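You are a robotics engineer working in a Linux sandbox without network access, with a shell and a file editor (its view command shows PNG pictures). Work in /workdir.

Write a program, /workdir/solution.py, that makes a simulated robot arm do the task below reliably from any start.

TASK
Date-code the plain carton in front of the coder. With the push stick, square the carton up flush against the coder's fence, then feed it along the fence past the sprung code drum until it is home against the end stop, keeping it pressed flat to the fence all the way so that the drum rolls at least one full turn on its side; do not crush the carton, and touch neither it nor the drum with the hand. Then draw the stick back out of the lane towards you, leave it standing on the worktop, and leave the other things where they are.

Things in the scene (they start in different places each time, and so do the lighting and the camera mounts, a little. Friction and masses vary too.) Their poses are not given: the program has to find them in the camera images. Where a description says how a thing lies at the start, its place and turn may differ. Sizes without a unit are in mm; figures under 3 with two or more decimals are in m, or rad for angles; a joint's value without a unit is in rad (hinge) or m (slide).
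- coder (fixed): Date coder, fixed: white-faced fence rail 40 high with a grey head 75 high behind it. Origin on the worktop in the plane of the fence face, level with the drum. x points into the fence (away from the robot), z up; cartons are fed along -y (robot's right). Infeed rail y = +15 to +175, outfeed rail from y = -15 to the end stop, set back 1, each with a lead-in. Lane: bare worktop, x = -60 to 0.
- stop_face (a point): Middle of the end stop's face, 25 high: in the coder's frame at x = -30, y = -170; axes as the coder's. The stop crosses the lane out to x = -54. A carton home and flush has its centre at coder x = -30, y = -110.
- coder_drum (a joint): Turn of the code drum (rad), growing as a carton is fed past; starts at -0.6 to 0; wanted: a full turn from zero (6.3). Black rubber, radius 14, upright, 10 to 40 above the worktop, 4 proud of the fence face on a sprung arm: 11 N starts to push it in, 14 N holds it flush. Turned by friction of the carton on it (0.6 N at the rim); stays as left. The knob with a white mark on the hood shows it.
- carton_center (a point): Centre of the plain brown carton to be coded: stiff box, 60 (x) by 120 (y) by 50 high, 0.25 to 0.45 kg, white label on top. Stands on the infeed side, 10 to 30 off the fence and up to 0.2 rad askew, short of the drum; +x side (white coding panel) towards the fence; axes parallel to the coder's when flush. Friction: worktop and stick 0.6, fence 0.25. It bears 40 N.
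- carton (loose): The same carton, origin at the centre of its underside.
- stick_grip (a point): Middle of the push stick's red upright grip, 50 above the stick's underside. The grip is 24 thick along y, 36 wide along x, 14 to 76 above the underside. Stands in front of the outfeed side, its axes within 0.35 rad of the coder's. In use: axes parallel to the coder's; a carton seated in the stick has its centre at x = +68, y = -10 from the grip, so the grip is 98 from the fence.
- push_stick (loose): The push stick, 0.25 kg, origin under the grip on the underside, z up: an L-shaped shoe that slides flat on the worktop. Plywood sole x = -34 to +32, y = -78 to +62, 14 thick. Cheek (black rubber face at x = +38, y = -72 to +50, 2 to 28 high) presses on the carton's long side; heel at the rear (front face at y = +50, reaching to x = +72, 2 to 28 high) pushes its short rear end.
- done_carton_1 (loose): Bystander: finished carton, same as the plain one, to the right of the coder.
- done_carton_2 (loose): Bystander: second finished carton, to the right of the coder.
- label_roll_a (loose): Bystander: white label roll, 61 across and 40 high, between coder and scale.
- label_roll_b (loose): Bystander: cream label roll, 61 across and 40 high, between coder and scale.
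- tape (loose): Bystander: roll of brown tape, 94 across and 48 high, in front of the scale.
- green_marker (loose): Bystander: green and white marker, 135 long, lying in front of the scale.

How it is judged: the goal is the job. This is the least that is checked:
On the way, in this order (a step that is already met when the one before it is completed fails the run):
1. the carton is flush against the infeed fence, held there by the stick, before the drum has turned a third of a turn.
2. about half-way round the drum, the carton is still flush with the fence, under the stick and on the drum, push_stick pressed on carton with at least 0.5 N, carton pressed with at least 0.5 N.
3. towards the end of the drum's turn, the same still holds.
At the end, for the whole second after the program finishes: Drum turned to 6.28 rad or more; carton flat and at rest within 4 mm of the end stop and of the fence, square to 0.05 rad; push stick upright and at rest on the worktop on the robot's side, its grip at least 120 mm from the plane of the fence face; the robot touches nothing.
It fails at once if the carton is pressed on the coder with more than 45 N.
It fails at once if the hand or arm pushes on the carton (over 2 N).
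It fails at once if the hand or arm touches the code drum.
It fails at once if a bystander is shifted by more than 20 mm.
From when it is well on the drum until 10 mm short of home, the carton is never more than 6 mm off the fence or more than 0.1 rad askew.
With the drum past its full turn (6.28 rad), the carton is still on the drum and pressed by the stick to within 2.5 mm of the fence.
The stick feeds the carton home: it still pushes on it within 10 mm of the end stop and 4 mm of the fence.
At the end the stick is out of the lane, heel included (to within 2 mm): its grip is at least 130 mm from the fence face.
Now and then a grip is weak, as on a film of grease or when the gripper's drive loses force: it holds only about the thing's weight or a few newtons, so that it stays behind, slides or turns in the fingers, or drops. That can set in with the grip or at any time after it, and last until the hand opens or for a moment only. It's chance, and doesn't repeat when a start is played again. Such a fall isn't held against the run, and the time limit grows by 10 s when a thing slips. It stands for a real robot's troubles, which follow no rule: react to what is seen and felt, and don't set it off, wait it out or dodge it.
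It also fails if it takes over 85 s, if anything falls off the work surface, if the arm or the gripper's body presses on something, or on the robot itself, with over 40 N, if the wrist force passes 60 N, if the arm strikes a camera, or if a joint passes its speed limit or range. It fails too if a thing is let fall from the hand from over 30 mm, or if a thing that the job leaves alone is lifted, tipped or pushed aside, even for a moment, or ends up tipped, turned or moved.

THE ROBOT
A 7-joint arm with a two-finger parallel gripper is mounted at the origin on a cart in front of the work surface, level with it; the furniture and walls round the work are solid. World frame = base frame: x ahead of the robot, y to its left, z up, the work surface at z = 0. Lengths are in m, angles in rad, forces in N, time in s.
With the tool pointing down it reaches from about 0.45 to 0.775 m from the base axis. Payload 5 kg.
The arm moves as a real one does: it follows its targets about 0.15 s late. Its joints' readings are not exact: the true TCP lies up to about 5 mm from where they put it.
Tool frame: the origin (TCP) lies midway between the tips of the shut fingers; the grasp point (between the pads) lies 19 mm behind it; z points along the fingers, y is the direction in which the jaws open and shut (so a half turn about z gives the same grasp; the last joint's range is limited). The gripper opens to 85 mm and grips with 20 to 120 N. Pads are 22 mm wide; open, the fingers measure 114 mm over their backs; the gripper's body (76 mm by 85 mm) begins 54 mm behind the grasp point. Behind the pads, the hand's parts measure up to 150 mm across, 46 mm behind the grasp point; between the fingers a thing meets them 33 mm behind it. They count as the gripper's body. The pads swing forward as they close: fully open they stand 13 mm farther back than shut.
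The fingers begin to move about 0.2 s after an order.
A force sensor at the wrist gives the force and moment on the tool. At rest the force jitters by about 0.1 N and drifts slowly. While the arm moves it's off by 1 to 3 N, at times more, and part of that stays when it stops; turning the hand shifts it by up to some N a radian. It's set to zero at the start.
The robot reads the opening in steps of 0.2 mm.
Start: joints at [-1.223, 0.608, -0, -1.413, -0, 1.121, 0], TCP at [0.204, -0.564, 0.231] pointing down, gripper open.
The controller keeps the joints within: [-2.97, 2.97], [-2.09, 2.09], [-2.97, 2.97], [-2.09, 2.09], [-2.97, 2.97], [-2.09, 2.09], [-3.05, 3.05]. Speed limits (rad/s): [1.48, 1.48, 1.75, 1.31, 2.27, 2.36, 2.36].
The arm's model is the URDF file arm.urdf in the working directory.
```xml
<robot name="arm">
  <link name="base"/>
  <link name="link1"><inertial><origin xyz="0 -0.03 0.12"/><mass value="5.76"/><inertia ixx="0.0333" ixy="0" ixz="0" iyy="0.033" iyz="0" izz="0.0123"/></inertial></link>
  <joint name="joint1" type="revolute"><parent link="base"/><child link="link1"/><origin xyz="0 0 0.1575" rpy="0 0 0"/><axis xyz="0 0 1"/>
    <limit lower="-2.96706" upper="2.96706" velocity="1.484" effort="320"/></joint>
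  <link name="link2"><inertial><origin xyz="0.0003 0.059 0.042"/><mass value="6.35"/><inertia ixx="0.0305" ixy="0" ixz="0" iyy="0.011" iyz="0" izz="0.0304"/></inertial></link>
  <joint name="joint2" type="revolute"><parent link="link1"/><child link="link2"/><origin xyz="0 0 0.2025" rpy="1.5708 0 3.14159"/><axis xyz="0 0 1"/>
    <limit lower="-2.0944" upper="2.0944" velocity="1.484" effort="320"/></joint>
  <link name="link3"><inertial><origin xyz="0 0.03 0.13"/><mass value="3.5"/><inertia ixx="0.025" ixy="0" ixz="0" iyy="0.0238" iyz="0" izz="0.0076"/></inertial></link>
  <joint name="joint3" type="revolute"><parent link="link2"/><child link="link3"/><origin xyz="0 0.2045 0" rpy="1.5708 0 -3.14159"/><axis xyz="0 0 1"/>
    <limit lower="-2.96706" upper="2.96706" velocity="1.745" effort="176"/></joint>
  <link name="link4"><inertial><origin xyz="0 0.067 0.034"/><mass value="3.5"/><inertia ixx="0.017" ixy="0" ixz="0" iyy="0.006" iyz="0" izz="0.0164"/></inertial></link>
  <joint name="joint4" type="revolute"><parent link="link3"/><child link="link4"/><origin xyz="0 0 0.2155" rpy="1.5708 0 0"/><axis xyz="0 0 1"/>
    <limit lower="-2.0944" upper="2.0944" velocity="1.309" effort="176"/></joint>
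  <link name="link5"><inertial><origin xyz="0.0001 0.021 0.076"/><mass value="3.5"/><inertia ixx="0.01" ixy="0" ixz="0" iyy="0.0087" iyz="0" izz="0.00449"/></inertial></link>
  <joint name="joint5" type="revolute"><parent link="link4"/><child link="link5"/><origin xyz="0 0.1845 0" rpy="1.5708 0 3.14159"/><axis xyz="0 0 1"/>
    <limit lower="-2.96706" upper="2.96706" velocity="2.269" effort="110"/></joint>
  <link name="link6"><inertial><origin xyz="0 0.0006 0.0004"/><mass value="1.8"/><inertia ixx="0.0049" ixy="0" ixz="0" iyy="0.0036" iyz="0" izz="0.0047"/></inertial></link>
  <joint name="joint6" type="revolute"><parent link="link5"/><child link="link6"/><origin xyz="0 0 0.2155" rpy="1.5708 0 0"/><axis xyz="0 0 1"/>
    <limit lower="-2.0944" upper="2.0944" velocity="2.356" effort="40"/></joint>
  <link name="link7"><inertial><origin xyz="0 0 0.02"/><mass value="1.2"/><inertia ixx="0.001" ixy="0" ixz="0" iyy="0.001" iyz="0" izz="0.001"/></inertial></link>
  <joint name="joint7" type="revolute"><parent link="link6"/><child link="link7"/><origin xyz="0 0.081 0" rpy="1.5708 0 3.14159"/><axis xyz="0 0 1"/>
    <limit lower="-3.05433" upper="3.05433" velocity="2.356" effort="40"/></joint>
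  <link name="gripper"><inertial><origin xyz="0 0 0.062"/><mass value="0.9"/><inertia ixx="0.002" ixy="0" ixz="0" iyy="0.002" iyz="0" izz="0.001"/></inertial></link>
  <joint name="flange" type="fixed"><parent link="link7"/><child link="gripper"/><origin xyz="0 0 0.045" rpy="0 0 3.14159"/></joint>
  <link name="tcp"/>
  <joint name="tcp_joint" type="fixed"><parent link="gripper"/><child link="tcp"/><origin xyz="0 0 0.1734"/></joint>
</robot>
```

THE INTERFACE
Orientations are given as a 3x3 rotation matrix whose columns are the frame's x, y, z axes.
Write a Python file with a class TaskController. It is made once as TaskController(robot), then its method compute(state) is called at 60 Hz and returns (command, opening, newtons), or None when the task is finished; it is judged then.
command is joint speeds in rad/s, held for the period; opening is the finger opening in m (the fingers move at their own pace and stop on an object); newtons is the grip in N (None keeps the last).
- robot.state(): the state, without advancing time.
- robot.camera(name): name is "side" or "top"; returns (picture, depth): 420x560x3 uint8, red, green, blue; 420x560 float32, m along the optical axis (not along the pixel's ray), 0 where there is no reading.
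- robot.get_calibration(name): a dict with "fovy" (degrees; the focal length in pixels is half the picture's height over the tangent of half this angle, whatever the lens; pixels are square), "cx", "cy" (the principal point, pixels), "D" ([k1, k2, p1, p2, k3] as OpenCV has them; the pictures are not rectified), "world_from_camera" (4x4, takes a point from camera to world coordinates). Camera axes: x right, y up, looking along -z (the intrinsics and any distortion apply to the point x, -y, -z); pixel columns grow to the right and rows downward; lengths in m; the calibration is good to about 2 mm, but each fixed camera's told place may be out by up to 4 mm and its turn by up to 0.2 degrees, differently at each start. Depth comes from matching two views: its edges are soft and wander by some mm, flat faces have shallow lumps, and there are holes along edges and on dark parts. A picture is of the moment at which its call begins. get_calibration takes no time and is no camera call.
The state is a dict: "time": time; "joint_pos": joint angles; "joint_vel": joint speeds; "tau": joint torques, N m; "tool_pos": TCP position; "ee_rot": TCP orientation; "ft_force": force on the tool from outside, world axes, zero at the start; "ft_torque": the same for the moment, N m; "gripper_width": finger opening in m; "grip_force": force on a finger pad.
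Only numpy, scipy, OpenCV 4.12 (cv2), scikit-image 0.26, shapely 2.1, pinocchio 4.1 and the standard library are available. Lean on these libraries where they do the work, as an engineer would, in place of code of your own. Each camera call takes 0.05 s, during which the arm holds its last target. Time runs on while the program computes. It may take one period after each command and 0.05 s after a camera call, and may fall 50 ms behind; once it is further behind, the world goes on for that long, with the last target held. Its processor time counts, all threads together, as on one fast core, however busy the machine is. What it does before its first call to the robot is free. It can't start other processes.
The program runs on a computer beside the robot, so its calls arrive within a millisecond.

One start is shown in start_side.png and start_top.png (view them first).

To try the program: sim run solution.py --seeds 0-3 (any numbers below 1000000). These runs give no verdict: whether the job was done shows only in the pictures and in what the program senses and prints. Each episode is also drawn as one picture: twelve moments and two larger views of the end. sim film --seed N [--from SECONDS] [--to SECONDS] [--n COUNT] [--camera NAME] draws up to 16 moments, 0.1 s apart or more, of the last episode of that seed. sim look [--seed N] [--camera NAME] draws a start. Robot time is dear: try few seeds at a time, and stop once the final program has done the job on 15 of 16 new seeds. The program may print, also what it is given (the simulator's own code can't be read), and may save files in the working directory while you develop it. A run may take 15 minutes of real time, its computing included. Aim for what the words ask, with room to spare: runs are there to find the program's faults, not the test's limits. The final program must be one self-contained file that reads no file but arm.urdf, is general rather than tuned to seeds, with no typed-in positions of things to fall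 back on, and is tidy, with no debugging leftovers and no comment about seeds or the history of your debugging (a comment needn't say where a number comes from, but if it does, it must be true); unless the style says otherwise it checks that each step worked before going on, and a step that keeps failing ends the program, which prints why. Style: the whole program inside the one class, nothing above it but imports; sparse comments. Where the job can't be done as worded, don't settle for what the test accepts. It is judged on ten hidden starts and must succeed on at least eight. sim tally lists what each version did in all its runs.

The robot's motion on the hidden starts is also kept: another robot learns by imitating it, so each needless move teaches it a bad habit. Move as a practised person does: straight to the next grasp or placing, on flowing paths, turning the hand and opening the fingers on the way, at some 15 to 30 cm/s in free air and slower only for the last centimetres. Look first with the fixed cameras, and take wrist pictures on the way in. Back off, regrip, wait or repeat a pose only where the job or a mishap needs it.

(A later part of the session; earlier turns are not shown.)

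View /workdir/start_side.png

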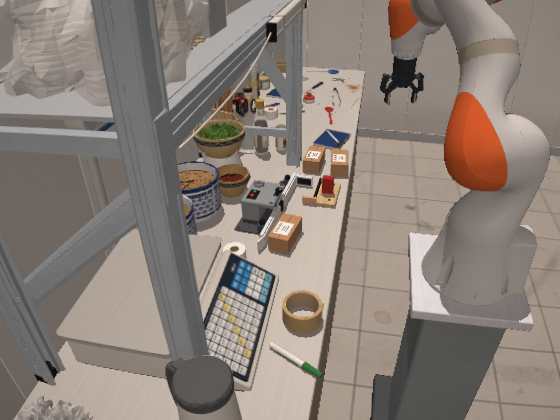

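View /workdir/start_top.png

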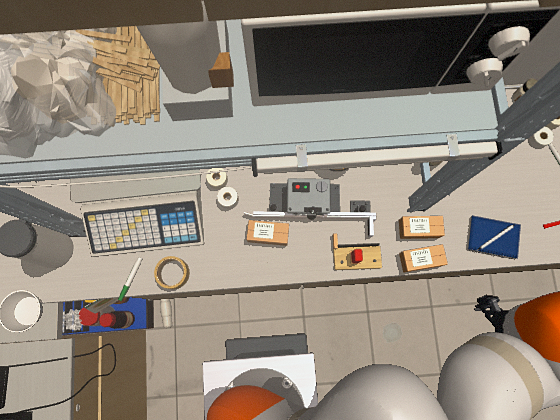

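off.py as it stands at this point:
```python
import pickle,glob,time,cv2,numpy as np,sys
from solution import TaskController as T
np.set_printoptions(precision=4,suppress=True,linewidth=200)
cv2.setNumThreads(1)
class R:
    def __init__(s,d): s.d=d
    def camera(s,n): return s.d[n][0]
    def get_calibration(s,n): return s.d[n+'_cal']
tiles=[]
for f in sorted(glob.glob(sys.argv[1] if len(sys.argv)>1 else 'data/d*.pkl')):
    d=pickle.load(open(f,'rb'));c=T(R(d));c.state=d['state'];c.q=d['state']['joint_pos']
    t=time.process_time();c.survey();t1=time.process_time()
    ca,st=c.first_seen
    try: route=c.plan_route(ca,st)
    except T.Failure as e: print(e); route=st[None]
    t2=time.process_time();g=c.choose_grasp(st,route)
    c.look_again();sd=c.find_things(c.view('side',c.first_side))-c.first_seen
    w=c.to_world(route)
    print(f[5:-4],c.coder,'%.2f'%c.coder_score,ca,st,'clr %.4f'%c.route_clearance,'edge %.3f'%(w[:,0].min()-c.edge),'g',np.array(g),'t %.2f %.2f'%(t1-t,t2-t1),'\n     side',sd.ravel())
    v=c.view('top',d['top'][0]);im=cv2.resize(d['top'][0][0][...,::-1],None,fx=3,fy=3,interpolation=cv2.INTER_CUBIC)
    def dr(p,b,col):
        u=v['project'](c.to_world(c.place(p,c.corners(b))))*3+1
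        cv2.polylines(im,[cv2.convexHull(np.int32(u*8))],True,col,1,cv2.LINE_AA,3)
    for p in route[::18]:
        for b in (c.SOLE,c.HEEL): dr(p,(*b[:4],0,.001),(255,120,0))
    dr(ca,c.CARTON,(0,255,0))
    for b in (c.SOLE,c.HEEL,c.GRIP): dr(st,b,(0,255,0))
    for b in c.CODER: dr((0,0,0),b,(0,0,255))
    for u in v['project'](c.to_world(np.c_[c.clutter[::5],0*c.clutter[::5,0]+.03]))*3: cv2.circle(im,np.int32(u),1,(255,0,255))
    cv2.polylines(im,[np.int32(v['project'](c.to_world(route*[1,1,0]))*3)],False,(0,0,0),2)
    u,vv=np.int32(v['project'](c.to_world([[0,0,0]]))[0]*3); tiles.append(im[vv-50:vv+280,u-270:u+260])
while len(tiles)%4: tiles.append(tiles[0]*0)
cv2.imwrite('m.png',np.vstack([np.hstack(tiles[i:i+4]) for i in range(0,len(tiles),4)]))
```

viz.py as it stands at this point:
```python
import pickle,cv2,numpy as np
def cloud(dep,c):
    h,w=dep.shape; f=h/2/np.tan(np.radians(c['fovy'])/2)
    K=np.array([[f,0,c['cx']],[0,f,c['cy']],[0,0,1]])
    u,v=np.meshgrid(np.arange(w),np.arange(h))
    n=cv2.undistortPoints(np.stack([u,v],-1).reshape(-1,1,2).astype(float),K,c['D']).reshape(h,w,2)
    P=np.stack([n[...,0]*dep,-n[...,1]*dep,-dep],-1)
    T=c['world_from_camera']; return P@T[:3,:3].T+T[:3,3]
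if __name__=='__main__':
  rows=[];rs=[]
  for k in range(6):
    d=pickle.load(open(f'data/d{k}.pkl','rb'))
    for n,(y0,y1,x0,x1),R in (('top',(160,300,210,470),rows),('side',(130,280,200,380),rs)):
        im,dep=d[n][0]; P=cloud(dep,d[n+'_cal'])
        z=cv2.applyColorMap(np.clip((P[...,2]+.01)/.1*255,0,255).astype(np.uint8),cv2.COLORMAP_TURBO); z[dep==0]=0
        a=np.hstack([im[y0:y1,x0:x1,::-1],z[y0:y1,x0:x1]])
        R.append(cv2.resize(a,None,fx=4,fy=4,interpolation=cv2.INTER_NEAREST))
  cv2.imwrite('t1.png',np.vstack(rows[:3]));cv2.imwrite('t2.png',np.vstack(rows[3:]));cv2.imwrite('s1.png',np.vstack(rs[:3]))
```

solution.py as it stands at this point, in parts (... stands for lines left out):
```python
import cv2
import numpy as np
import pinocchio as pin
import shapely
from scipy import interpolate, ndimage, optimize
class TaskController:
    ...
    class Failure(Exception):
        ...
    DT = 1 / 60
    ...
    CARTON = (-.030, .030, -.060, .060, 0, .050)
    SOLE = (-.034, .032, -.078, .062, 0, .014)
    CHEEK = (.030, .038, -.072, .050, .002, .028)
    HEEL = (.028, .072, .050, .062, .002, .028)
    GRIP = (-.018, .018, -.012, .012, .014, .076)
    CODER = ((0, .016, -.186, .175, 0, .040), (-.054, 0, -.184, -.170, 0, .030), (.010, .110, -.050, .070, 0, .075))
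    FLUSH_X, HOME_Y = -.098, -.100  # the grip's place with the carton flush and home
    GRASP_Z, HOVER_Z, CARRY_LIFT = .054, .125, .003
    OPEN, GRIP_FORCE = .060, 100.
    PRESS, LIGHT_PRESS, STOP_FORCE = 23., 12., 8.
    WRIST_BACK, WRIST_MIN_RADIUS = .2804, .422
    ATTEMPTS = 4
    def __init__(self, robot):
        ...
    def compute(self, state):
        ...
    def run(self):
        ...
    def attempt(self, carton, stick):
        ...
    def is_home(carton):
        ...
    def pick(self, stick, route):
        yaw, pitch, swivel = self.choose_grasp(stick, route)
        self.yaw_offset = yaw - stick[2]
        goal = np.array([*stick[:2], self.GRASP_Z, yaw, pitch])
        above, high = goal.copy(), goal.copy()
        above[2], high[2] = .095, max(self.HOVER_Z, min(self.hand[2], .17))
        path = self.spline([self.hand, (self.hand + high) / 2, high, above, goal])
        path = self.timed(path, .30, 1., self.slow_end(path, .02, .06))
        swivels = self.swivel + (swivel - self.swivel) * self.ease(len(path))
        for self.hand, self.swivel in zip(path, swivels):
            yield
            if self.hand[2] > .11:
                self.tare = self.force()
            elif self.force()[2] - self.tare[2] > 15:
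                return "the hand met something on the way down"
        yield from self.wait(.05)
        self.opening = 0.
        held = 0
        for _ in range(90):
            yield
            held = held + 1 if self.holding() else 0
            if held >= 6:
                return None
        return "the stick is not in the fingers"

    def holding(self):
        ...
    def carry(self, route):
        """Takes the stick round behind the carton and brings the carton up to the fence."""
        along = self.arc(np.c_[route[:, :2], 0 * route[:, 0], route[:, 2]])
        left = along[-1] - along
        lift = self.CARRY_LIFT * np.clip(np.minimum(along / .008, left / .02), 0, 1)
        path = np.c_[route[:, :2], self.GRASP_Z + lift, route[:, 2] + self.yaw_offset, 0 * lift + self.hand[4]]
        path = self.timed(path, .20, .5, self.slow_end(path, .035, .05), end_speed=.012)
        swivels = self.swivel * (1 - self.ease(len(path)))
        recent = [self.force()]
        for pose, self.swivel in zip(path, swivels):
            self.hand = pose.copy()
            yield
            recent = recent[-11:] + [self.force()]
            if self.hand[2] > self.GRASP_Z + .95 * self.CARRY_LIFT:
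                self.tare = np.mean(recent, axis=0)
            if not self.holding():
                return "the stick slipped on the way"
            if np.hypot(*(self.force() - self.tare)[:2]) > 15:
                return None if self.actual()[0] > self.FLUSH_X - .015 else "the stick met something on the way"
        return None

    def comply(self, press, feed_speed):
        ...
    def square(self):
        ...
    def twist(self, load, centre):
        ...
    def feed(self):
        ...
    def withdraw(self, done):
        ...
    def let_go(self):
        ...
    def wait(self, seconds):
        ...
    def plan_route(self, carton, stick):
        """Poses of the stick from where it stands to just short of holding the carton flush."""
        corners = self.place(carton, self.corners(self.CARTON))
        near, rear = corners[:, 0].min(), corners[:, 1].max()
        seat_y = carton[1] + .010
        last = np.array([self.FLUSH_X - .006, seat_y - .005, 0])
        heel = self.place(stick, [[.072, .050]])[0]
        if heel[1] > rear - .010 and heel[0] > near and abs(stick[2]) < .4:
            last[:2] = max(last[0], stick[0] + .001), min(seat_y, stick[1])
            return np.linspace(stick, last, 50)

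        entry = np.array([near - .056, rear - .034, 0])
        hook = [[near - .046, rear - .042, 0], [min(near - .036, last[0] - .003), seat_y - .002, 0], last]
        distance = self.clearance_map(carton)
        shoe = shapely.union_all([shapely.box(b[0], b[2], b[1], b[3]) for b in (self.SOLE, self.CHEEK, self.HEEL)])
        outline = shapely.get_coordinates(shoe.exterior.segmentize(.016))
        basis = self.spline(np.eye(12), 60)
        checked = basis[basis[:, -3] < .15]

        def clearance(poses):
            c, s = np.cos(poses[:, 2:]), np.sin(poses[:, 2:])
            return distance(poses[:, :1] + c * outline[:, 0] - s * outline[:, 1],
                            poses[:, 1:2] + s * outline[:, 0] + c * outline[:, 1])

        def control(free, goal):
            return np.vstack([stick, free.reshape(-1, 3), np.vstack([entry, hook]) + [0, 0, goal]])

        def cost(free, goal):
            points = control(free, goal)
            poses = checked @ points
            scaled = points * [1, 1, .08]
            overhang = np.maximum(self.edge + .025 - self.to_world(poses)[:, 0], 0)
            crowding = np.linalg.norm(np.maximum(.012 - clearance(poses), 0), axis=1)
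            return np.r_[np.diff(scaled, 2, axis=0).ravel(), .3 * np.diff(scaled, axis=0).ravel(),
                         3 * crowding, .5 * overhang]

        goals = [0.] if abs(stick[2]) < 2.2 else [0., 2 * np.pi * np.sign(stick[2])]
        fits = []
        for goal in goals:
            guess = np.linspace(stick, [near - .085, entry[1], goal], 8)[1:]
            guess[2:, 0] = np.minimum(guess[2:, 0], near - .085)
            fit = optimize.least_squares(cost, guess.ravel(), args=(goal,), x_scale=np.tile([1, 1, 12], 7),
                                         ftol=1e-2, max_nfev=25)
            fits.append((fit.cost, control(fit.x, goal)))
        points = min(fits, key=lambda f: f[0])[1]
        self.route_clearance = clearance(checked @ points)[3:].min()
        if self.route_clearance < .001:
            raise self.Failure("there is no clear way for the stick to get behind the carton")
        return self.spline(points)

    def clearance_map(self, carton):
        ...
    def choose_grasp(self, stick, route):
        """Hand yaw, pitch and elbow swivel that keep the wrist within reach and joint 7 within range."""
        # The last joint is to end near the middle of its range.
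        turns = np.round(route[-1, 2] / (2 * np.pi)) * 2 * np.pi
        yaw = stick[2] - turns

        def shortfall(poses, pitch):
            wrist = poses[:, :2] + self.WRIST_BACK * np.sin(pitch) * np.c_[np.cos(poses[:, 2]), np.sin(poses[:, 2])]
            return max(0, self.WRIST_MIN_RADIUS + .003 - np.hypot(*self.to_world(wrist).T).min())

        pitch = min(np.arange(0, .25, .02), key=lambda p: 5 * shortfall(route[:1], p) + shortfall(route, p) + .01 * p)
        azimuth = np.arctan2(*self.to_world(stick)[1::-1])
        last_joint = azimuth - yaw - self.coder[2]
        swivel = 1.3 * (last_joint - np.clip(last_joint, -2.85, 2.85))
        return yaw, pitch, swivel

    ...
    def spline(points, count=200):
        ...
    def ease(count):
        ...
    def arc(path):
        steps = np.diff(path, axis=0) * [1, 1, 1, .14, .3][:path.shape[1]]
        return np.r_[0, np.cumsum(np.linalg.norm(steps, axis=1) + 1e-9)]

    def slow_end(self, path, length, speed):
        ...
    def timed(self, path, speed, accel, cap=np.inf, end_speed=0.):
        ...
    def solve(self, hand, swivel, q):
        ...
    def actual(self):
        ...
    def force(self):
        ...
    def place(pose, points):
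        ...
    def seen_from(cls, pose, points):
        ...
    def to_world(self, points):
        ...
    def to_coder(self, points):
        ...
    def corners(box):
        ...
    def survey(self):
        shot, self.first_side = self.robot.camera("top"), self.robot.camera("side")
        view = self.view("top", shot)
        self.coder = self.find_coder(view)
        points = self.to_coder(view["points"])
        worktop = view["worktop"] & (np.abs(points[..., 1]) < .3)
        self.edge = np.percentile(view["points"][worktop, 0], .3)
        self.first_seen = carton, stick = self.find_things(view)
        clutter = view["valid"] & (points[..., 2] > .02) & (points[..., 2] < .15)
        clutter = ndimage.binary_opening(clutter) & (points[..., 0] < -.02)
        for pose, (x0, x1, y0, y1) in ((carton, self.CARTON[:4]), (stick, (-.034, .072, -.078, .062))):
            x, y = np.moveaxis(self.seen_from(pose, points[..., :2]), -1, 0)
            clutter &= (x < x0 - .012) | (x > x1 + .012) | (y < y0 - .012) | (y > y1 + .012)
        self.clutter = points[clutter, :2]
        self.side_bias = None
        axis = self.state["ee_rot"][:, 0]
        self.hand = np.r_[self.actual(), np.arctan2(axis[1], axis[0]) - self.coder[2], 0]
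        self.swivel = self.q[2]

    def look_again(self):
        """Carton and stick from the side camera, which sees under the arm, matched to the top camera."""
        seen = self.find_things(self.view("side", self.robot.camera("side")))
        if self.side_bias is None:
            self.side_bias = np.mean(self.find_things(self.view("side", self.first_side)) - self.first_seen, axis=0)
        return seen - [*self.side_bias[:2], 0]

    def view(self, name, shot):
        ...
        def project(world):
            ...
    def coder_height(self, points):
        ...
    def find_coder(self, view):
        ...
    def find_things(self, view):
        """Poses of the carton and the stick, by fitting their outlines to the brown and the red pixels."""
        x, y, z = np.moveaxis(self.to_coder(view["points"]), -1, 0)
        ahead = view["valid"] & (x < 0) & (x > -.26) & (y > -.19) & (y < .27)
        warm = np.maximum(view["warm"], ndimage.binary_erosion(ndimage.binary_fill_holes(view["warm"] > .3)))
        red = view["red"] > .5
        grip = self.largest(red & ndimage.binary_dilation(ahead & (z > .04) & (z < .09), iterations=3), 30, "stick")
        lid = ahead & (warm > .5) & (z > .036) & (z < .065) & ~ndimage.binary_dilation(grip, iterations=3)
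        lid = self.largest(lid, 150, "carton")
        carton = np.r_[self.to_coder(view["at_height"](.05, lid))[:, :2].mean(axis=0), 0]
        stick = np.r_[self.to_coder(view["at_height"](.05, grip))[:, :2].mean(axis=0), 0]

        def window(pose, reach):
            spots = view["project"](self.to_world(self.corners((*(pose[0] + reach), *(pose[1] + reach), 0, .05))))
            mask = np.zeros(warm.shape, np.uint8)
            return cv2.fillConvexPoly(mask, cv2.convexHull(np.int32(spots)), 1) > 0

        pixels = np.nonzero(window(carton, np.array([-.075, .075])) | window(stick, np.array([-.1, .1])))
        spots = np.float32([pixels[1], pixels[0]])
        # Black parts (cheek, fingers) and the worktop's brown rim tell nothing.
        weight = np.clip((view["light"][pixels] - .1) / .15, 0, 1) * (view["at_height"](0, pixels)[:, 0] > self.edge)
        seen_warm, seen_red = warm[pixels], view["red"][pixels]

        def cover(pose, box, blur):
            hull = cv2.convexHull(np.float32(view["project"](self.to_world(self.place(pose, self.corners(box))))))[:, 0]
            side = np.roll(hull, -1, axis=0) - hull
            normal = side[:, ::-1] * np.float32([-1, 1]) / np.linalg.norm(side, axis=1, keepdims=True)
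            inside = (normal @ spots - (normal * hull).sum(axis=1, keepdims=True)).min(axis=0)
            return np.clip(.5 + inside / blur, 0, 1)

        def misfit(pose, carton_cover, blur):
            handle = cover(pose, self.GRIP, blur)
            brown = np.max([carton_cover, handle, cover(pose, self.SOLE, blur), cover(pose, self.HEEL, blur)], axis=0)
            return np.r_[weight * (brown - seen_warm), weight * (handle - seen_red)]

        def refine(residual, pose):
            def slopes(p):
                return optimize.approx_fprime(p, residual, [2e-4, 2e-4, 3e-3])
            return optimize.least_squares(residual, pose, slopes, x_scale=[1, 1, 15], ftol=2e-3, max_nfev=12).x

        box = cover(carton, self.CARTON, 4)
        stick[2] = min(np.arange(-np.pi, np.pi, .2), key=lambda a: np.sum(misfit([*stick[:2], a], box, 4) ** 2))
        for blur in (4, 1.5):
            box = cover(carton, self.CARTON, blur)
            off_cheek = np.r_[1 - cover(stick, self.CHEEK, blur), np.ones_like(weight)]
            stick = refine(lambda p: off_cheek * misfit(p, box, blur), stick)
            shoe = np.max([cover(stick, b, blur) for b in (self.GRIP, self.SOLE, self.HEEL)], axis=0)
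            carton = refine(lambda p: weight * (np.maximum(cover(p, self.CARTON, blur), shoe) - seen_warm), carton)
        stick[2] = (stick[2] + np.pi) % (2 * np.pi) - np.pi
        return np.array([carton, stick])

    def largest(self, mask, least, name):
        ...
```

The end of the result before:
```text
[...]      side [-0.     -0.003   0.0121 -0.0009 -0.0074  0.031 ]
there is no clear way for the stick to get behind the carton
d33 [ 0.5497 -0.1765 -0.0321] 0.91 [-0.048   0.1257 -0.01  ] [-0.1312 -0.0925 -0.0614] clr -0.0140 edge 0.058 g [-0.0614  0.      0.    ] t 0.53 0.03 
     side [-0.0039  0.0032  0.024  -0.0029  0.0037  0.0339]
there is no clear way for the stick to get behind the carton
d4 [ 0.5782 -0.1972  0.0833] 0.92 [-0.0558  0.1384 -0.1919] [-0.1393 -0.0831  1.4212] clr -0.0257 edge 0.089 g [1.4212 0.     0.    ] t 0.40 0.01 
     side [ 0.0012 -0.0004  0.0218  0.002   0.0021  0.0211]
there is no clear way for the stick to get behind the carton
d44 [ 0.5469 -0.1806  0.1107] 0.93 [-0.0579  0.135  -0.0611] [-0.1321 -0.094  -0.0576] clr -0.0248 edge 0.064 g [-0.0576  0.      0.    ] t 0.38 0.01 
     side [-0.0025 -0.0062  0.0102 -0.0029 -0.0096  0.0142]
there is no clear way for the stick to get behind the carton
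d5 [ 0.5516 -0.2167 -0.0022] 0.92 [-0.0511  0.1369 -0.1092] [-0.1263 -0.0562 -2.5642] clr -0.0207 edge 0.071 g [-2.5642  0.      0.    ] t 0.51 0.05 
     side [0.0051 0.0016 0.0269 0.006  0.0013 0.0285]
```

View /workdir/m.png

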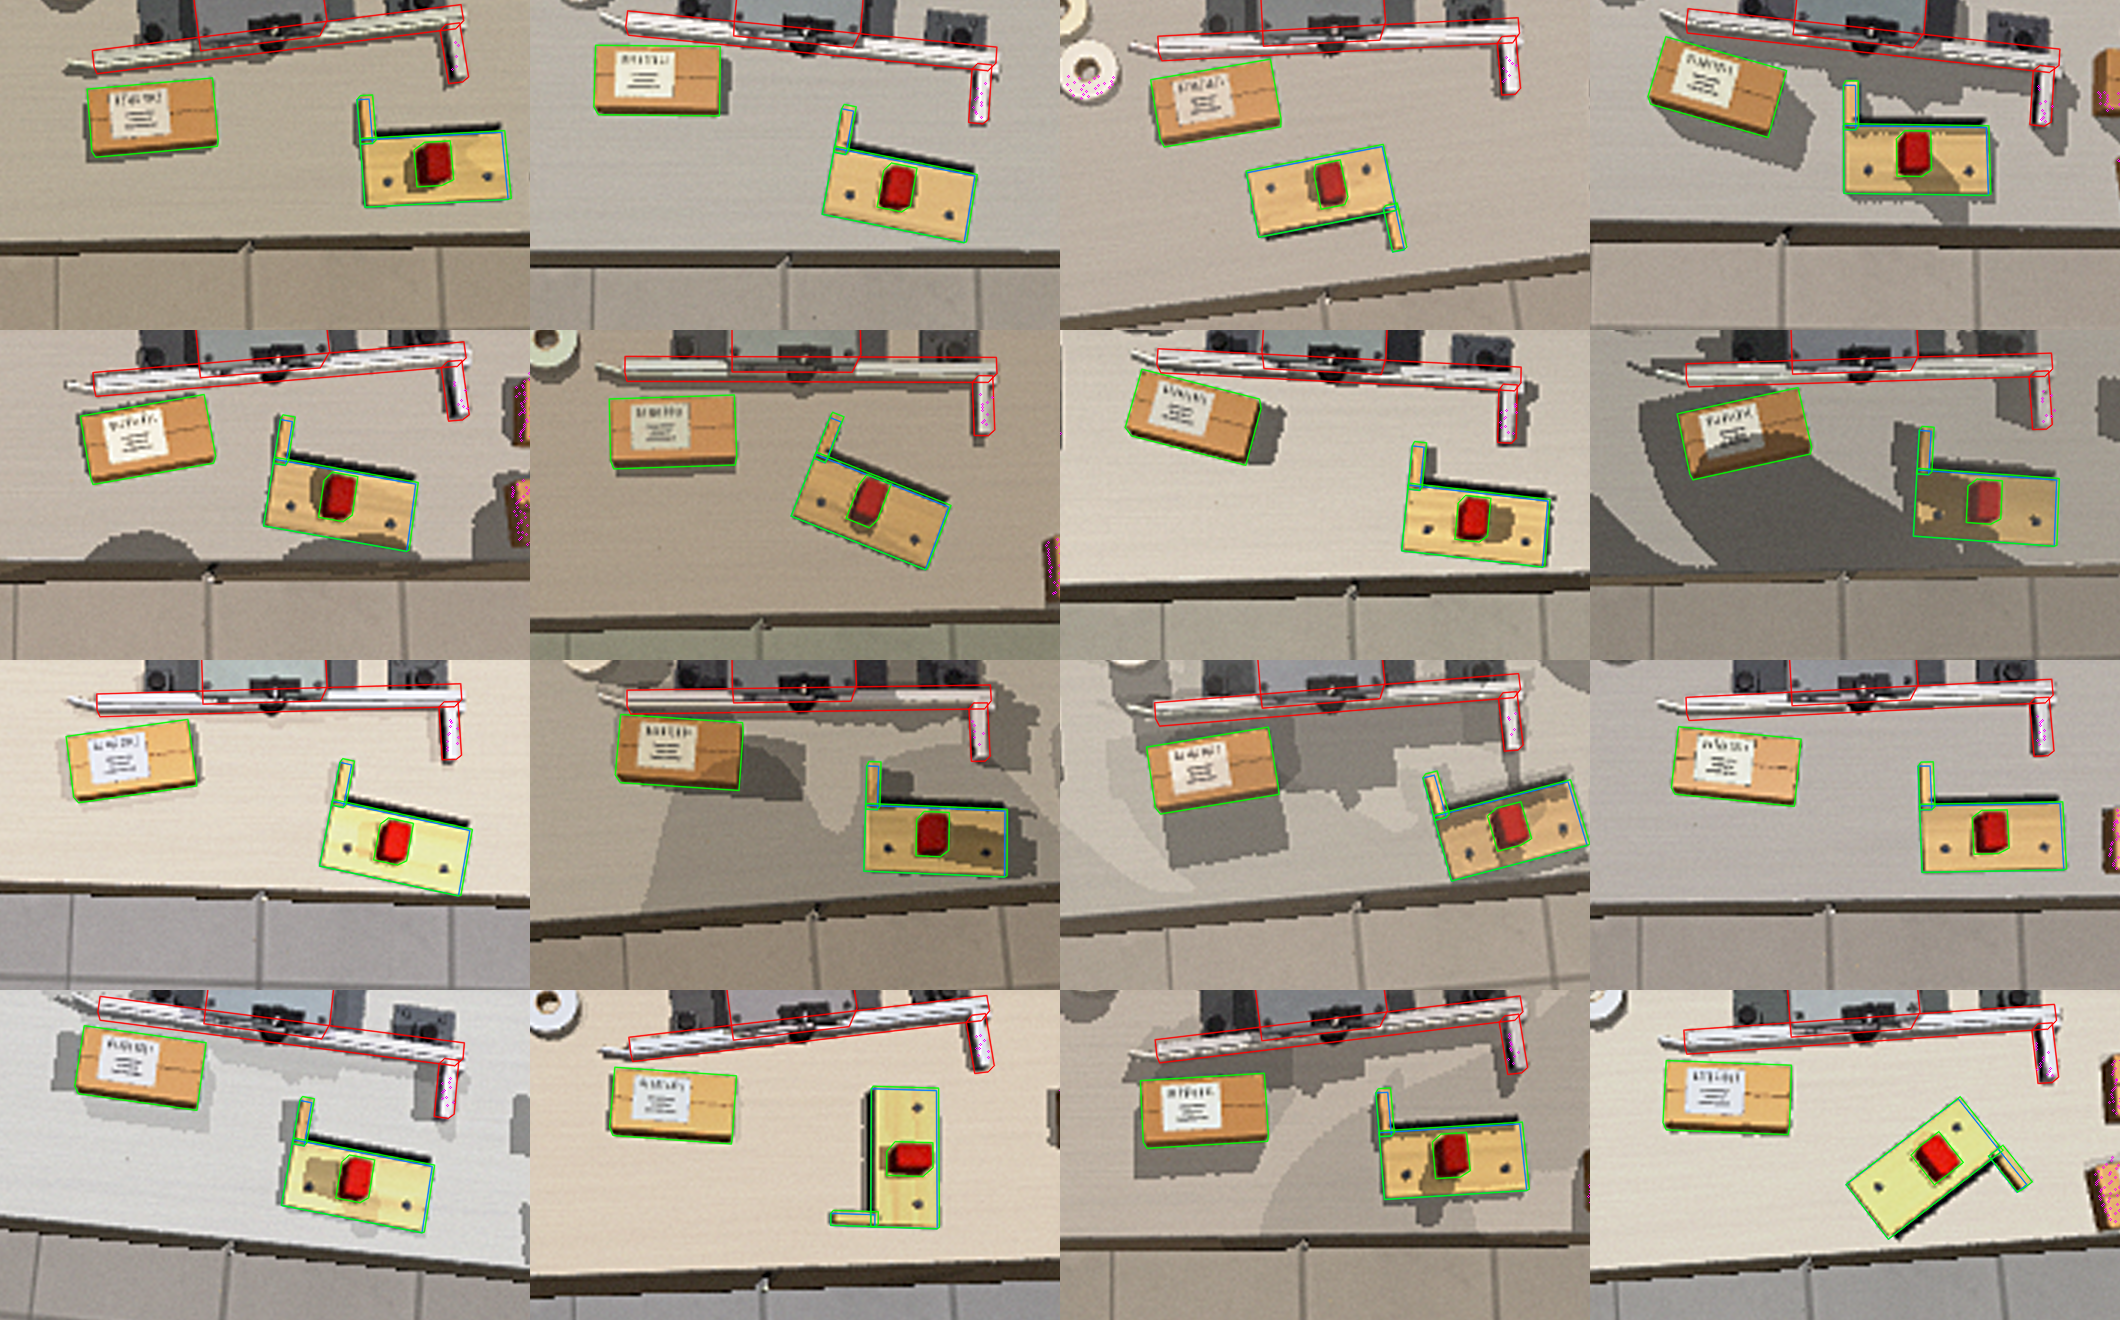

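```bash
cd /workdir; python - <<'E'
s=open('solution.py').read()
def rep(a,b):
    global s
    assert a in s,a
    s=s.replace(a,b)
rep("basis[basis[:, -3] < .15]","basis[basis[:, -3:].sum(axis=1) < .15]")
rep("""        shot, self.first_side = self.robot.camera("top"), self.robot.camera("side")
        view = self.view("top", shot)
""","""        shots = self.robot.camera("top"), self.robot.camera("side")
        view, side_view = self.view("top", shots[0]), self.view("side", shots[1])
""")
rep("""        self.side_bias = None
""","""        # Both cameras' mounts are a little out, so the coder's frame is put between the two views.
        offset = np.mean(self.find_things(side_view) - self.first_seen, axis=0)[:2]
        shift = self.place((0, 0, self.coder[2]), offset * [.5, .35])
        self.side_bias = np.r_[offset * [.5, .65], 0]
        self.coder[:2] += shift
        self.edge += shift[0]
""")
rep("""        seen = self.find_things(self.view("side", self.robot.camera("side")))
        if self.side_bias is None:
            self.side_bias = np.mean(self.find_things(self.view("side", self.first_side)) - self.first_seen, axis=0)
        return seen - [*self.side_bias[:2], 0]
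""","""        return self.find_things(self.view("side", self.robot.camera("side"))) - self.side_bias
""")
rep(", which sees under the arm, matched to the top camera.",", which sees under the arm.")
open('solution.py','w').write(s)
s=open('off.py').read()
rep("c.look_again();sd=c.find_things(c.view('side',c.first_side))-c.first_seen","sd=c.look_again()-c.first_seen")
rep("t %.2f %.2f'%(t1-t,t2-t1),'\\n     side',sd.ravel())","t %.2f %.2f'%(t1-t,t2-t1),abs(sd).max(0))")
open('off.py','w').write(s)
E
export OMP_NUM_THREADS=1 OPENBLAS_NUM_THREADS=1; python off.py
```

View /workdir/m.png

```text
d0 [ 0.5318 -0.1718  0.1084] 0.92 [-0.0546  0.1247 -0.0378] [-0.1349 -0.1338 -0.0723] clr 0.0099 edge 0.012 g [-0.0723  0.22    0.    ] t 0.75 0.13 [0.0001 0.0013 0.0203]
d1 [ 0.5463 -0.1569 -0.1031] 0.91 [-0.0477  0.1384  0.0908] [-0.1307 -0.0985 -0.0973] clr 0.0112 edge 0.032 g [-0.0973  0.12    0.    ] t 0.71 0.07 [0.0008 0.0007 0.035 ]
d10 [ 0.5857 -0.1832 -0.0711] 0.94 [-0.0527  0.1198  0.122 ] [-0.1433  0.0118 -3.0005] clr 0.0117 edge 0.055 g [ 3.2827  0.02   -0.9233] t 0.53 0.07 [0.0003 0.0015 0.0366]
d11 [ 0.5209 -0.2247 -0.0946] 0.92 [-0.0554  0.1383 -0.1672] [-0.101  -0.053   0.0971] clr 0.0093 edge 0.009 g [0.0971 0.16   0.    ] t 0.67 0.07 [0.0004 0.     0.0188]
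d14 [ 0.526  -0.2101  0.0848] 0.93 [-0.0518  0.1275  0.0921] [-0.1242 -0.0462 -0.2598] clr 0.0096 edge 0.011 g [-0.2598  0.2     0.    ] t 0.59 0.10 [0.0005 0.0006 0.0401]
d17 [ 0.5776 -0.1939 -0.0221] 0.90 [-0.0564  0.1281  0.0356] [-0.1263 -0.0578 -0.3809] clr 0.0113 edge 0.036 g [-0.3809  0.08    0.    ] t 0.72 0.07 [0.0002 0.0009 0.0274]
d2 [ 0.5534 -0.1297 -0.0776] 0.91 [-0.0492  0.1353 -0.2001] [-0.1379 -0.1413 -0.0635] clr 0.0112 edge 0.023 g [-0.0635  0.14    0.    ] t 0.77 0.03 [0.001  0.0014 0.0322]
d20 [ 0.5397 -0.173   0.013 ] 0.93 [-0.0536  0.1193  0.1878] [-0.1295 -0.1097 -0.1037] clr 0.0106 edge 0.018 g [-0.1037  0.18    0.    ] t 0.60 0.07 [0.     0.0006 0.0206]
d22 [ 0.5275 -0.1559  0.0555] 0.92 [-0.0503  0.1416  0.1138] [-0.1385 -0.1095 -0.2403] clr 0.0108 edge 0.015 g [-0.2403  0.22    0.    ] t 0.66 0.12 [0.0009 0.0011 0.0741]
d23 [ 0.5432 -0.1517 -0.0612] 0.93 [-0.0455  0.1229 -0.082 ] [-0.1327 -0.1216 -0.057 ] clr 0.0106 edge 0.020 g [-0.057  0.14   0.   ] t 0.69 0.04 [0.001  0.0002 0.0238]
d25 [ 0.5307 -0.1356 -0.0011] 0.91 [-0.0543  0.1224  0.0835] [-0.1351 -0.1585  0.171 ] clr 0.0095 edge 0.014 g [0.171 0.22  0.   ] t 0.61 0.07 [0.0004 0.0008 0.0205]
d3 [ 0.5386 -0.1902  0.0368] 0.92 [-0.0536  0.1281 -0.1525] [-0.1322 -0.1126 -0.0325] clr 0.0111 edge 0.021 g [-0.0325  0.16    0.    ] t 0.56 0.09 [0.0005 0.0022 0.031 ]
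d33 [ 0.548  -0.1752 -0.0321] 0.91 [-0.048   0.1257 -0.01  ] [-0.1312 -0.0925 -0.0614] clr 0.0112 edge 0.023 g [-0.0614  0.14    0.    ] t 0.61 0.03 [0.0005 0.0002 0.0339]
d4 [ 0.579  -0.1968  0.0833] 0.92 [-0.0558  0.1384 -0.1919] [-0.1393 -0.0831  1.4212] clr 0.0120 edge 0.050 g [1.4212 0.06   0.    ] t 0.58 0.02 [0.0004 0.0012 0.0218]
d44 [ 0.5459 -0.1835  0.1107] 0.93 [-0.0579  0.135  -0.0611] [-0.1321 -0.094  -0.0576] clr 0.0105 edge 0.016 g [-0.0576  0.18    0.    ] t 0.66 0.12 [0.0002 0.0017 0.0142]
d5 [ 0.5544 -0.2162 -0.0022] 0.92 [-0.0511  0.1369 -0.1092] [-0.1263 -0.0562 -2.5642] clr 0.0110 edge 0.017 g [ 3.719   0.06   -1.8631] t 0.64 0.10 [0.0004 0.0002 0.0285]
```

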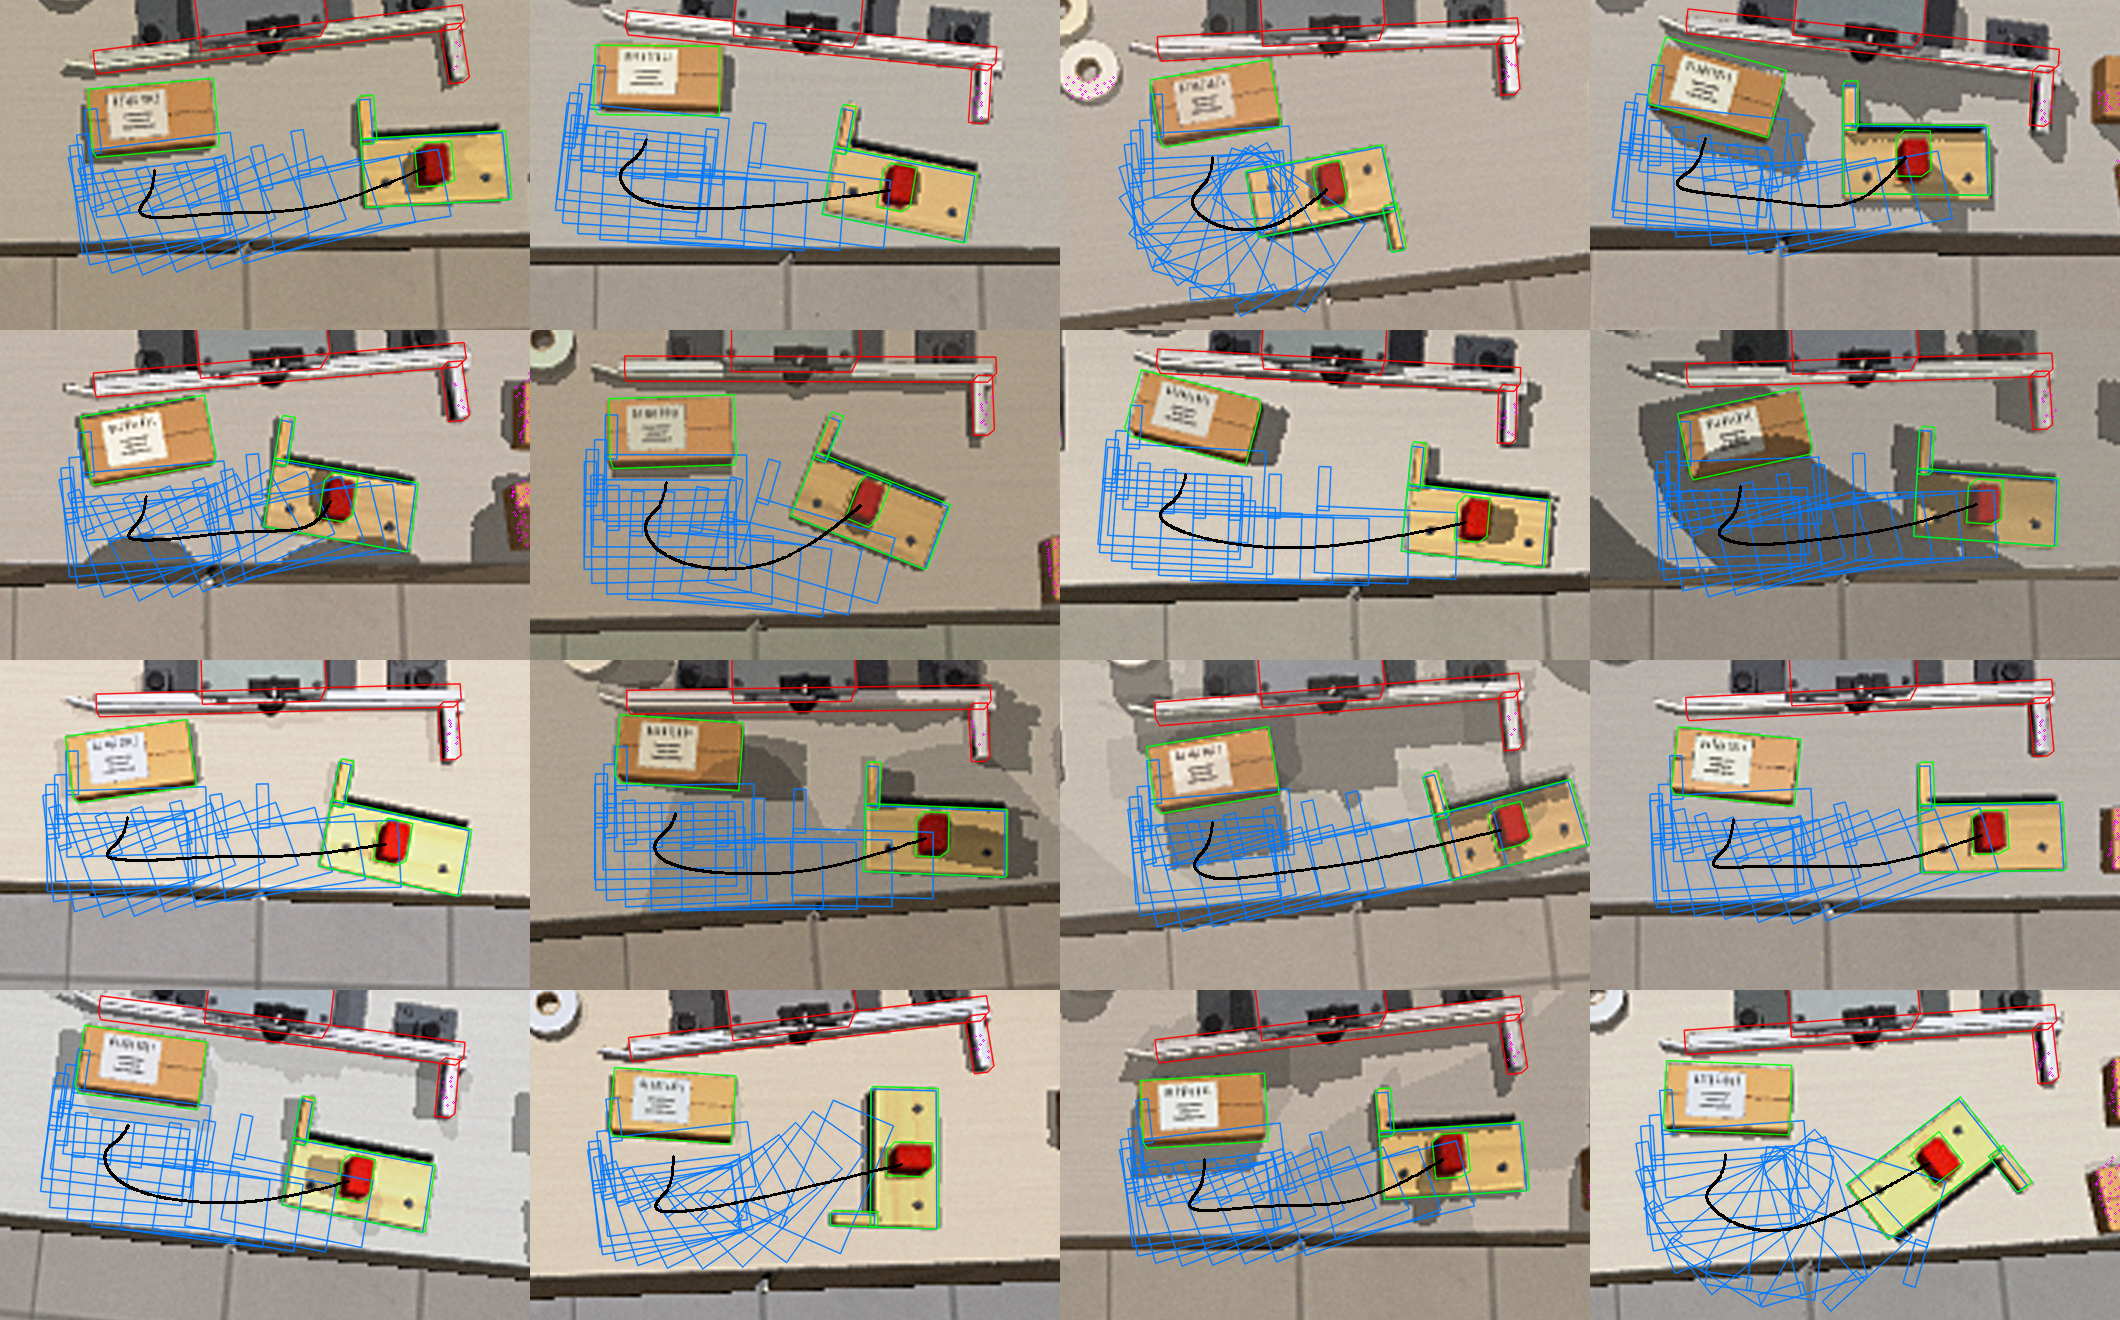

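```bash
cd /workdir; python - <<'E'
s=open('solution.py').read()
def rep(a,b):
    global s
    assert a in s,a
    s=s.replace(a,b)
a=s.index("        goals = [0.] if"); b=s.index("        self.route_clearance =")
s=s[:a]+"""        guess = np.linspace(stick, [near - .085, entry[1], 0], 8)[1:]
        guess[2:, 0] = np.minimum(guess[2:, 0], near - .085)
        points = control(optimize.least_squares(cost, guess.ravel(), x_scale=np.tile([1, 1, 12], 7),
                                                ftol=1e-2, max_nfev=30).x)
"""+s[b:]
rep("def control(free, goal)","def control(free)")
rep("np.vstack([entry, hook]) + [0, 0, goal]","entry, hook")
rep("""def cost(free, goal):
            points = control(free, goal)""","""def cost(free):
            points = control(free)""")
rep("""        # The last joint is to end near the middle of its range.
        turns = np.round(route[-1, 2] / (2 * np.pi)) * 2 * np.pi
        yaw = stick[2] - turns

""","")
rep("Hand yaw, pitch and elbow","Hand pitch and elbow")
rep("""        azimuth = np.arctan2(*self.to_world(stick)[1::-1])
        last_joint = azimuth - yaw - self.coder[2]
""","""        last_joint = self.bearing(stick) - stick[2]
""")
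rep("""        return yaw, pitch, swivel
""","""        return pitch, swivel

    def bearing(self, pose):
        \"\"\"Direction from the base to a place: the hand's yaw there with joint 7 at mid range.\"\"\"
        x, y = self.to_world(pose[:2])
        return np.arctan2(y, x) - self.coder[2]
""")
rep("""        yaw, pitch, swivel = self.choose_grasp(stick, route)
        self.yaw_offset = yaw - stick[2]
        goal = np.array([*stick[:2], self.GRASP_Z, yaw, pitch])""","""        pitch, swivel = self.choose_grasp(stick, route)
        goal = np.array([*stick[:2], self.GRASP_Z, stick[2], pitch])""")
rep("route[:, 2] + self.yaw_offset","route[:, 2]")
rep("stick[2] = (stick[2] + np.pi) % (2 * np.pi) - np.pi","stick[2] -= 2 * np.pi * np.round((stick[2] - self.bearing(stick)) / (2 * np.pi))")
rep("[1, 1, 1, .14, .3]","[1, 1, 1, .16, .3]")
open('solution.py','w').write(s)
E
cat > kin.py <<'E'
import pickle,numpy as np
from solution import TaskController as T
np.set_printoptions(precision=3,suppress=True,linewidth=200)
class R:
    def __init__(s,d): s.d=d
    def camera(s,n): return s.d[n][0]
    def get_calibration(s,n): return s.d[n+'_cal']
for k in (5,10,0):
    d=pickle.load(open(f'data/d{k}.pkl','rb'));c=T(R(d));c.state=d['state'];c.q=d['state']['joint_pos'];c.survey()
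    print(c.solve(c.hand,0,c.q)-c.q)
    ca,st=c.first_seen
    for yaw in (-3.6,-3,-2,-1,1,2,2.5,2.65):
        s=st.copy();s[2]=yaw
        try:r=c.plan_route(ca,s)
        except T.Failure: r=s[None]
        p,sw=c.choose_grasp(s,r);q=c.q
        for a in np.linspace(0,1,60): q=c.solve(c.hand+a*(np.r_[s[:2],.054,yaw,p]-c.hand),a*sw,q)
        print(k,yaw,round(c.route_clearance,4),round(p,2),round(sw,2),q, 'edge',(c.to_world(r)[:,0].min()-c.edge).round(3))
E
python kin.py
cat > devtail.py <<'E'

import pickle as _p, sys as _s
_Base = TaskController
class TaskController(_Base):
    log=None
    def compute(self, state):
        if self.log is None: self.log=[]; self.shots=[]; self.ph=None
        out=_Base.compute(self,state)
        g=self.job; names=[]
        while g is not None and getattr(g,'gi_frame',None): names.append(g.gi_code.co_name); g=g.gi_yieldfrom
        names=[n for n in names if n not in('run','attempt')]
        ph=names[0] if names else 'end'
        if hasattr(self,'hand'):
            R=state['ee_rot']
            self.log.append(dict(t=state['time'],ph=ph,hand=self.hand.copy(),act=self.actual(),yaw=np.arctan2(-R[0,1]*-1,-R[1,1])-self.coder[2],f=self.force(),tare=getattr(self,'tare',np.zeros(6)).copy(),w=state['gripper_width'],g=state['grip_force'],q=state['joint_pos'],qc=self.q.copy()))
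        if out is None:
            key='%05d'%(int(self.robot.get_calibration('top')['cx']*1e4)%100000)
            _p.dump(dict(log=self.log,shots=self.shots,coder=self.coder,first=self.first_seen,edge=self.edge,cal=self.robot.get_calibration('side')),open(f'logs/{key}.pkl','wb'))
            seq=[(l['ph'],round(l['t'],1)) for i,l in enumerate(self.log) if i==0 or l['ph']!=self.log[i-1]['ph']]
            print(key,' '.join(f'{a}@{b}' for a,b in seq))
            print('coder',self.coder.round(3),'first',self.first_seen.round(3).tolist())
        return out
    def look_again(self):
        shot=self.robot.camera('side'); self.shots.append(shot)
        r=self.find_things(self.view('side',shot))-self.side_bias
        print('look',r.round(4).tolist(),'hand',self.hand.round(4).tolist()); return r
E
cat > go.sh <<'E'
cd /workdir; mkdir -p logs; cat solution.py devtail.py $2 > dev.py; sim run dev.py --seeds $1
E
python -c "import matplotlib; print('mpl')"
```

```text
[ 0. -0. -0.  0. -0.  0.  0.]
5 -3.6 0.0104 0.2 0.24 [-0.776  0.706  0.242 -1.972 -0.436  0.305  3.034] edge 0.011
5 -3 0.0105 0.24 0.0 [-0.661  0.704  0.    -1.952  0.508  0.359  1.876] edge 0.01
5 -2 0.0082 0.18 0.0 [-0.663  0.77   0.    -1.778  0.29   0.656  1.104] edge 0.007
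5 -1 0.0084 0.14 0.0 [-0.597  0.804  0.    -1.693  0.079  0.775  0.346] edge 0.01
5 1 0.012 0.06 0.0 [-0.533  0.75   0.    -1.806 -0.108  0.591 -1.441] edge 0.047
5 2 0.014 0.14 0.0 [-0.521  0.712  0.    -1.905 -0.202  0.418 -2.339] edge 0.03
5 2.5 0.0118 0.16 -0.28 [-0.336  0.719 -0.278 -1.941  0.463  0.376 -3.034] edge 0.025
5 2.65 0.0118 0.12 -0.47 [-0.2    0.77  -0.473 -1.908  0.725  0.507 -3.034] edge 0.023
[ 0. -0. -0. -0. -0. -0.  0.]
10 -3.6 0.0112 0.1 0.61 [-0.83   0.778  0.614 -1.994 -0.915  0.555  3.034] edge 0.035
10 -3 0.0106 0.14 0.0 [-0.385  0.666  0.    -2.017  0.186  0.338  2.514] edge 0.038
10 -2 0.0112 0.1 0.0 [-0.408  0.702  0.    -1.924  0.203  0.516  1.487] edge 0.042
10 -1 0.0109 0.08 0.0 [-0.379  0.727  0.    -1.862  0.088  0.616  0.618] edge 0.041
10 1 0.0142 0.0 0.0 [-0.349  0.703  0.    -1.914 -0.     0.525 -1.278] edge 0.08
10 2 0.015 0.0 0.0 [-0.349  0.703  0.    -1.914 -0.     0.525 -2.278] edge 0.055
10 2.5 0.0157 0.0 0.0 [-0.349  0.703  0.    -1.914 -0.     0.525 -2.778] edge 0.054
10 2.65 0.0133 0.0 -0.1 [-0.268  0.705 -0.101 -1.914  0.13   0.529 -3.034] edge 0.058
[ 0. -0. -0. -0. -0. -0.  0.]
0 -3.6 0.0064 0.24 0.0 [-0.703  0.704  0.    -1.952  0.311  0.272  2.497] edge -0.023
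0 -3 0.006 0.24 0.0 [-0.768  0.735  0.    -1.878  0.487  0.447  1.691] edge -0.021
0 -2 0.0098 0.22 0.0 [-0.765  0.815  0.    -1.686  0.291  0.758  0.903] edge 0.012
0 -1 0.0097 0.22 0.0 [-0.683  0.869  0.    -1.564  0.056  0.925  0.169] edge 0.012
0 1 0.0108 0.22 0.0 [-0.542  0.77   0.    -1.787 -0.394  0.603 -1.322] edge 0.012
0 2 0.0107 0.22 0.0 [-0.611  0.709  0.    -1.933 -0.297  0.311 -2.445] edge 0.012
0 2.5 0.0102 0.22 -0.54 [-0.245  0.786 -0.543 -1.946  1.029  0.46  -3.034] edge 0.011
0 2.65 0.0103 0.2 -0.74 [-0.122  0.871 -0.738 -1.924  1.192  0.633 -3.034] edge 0.011
Traceback (most recent call last):
  File "<string>", line 1, in <module>
    import matplotlib; print('mpl')
    ^^^^^^^^^^^^^^^^^
ModuleNotFoundError: No module named 'matplotlib'
```

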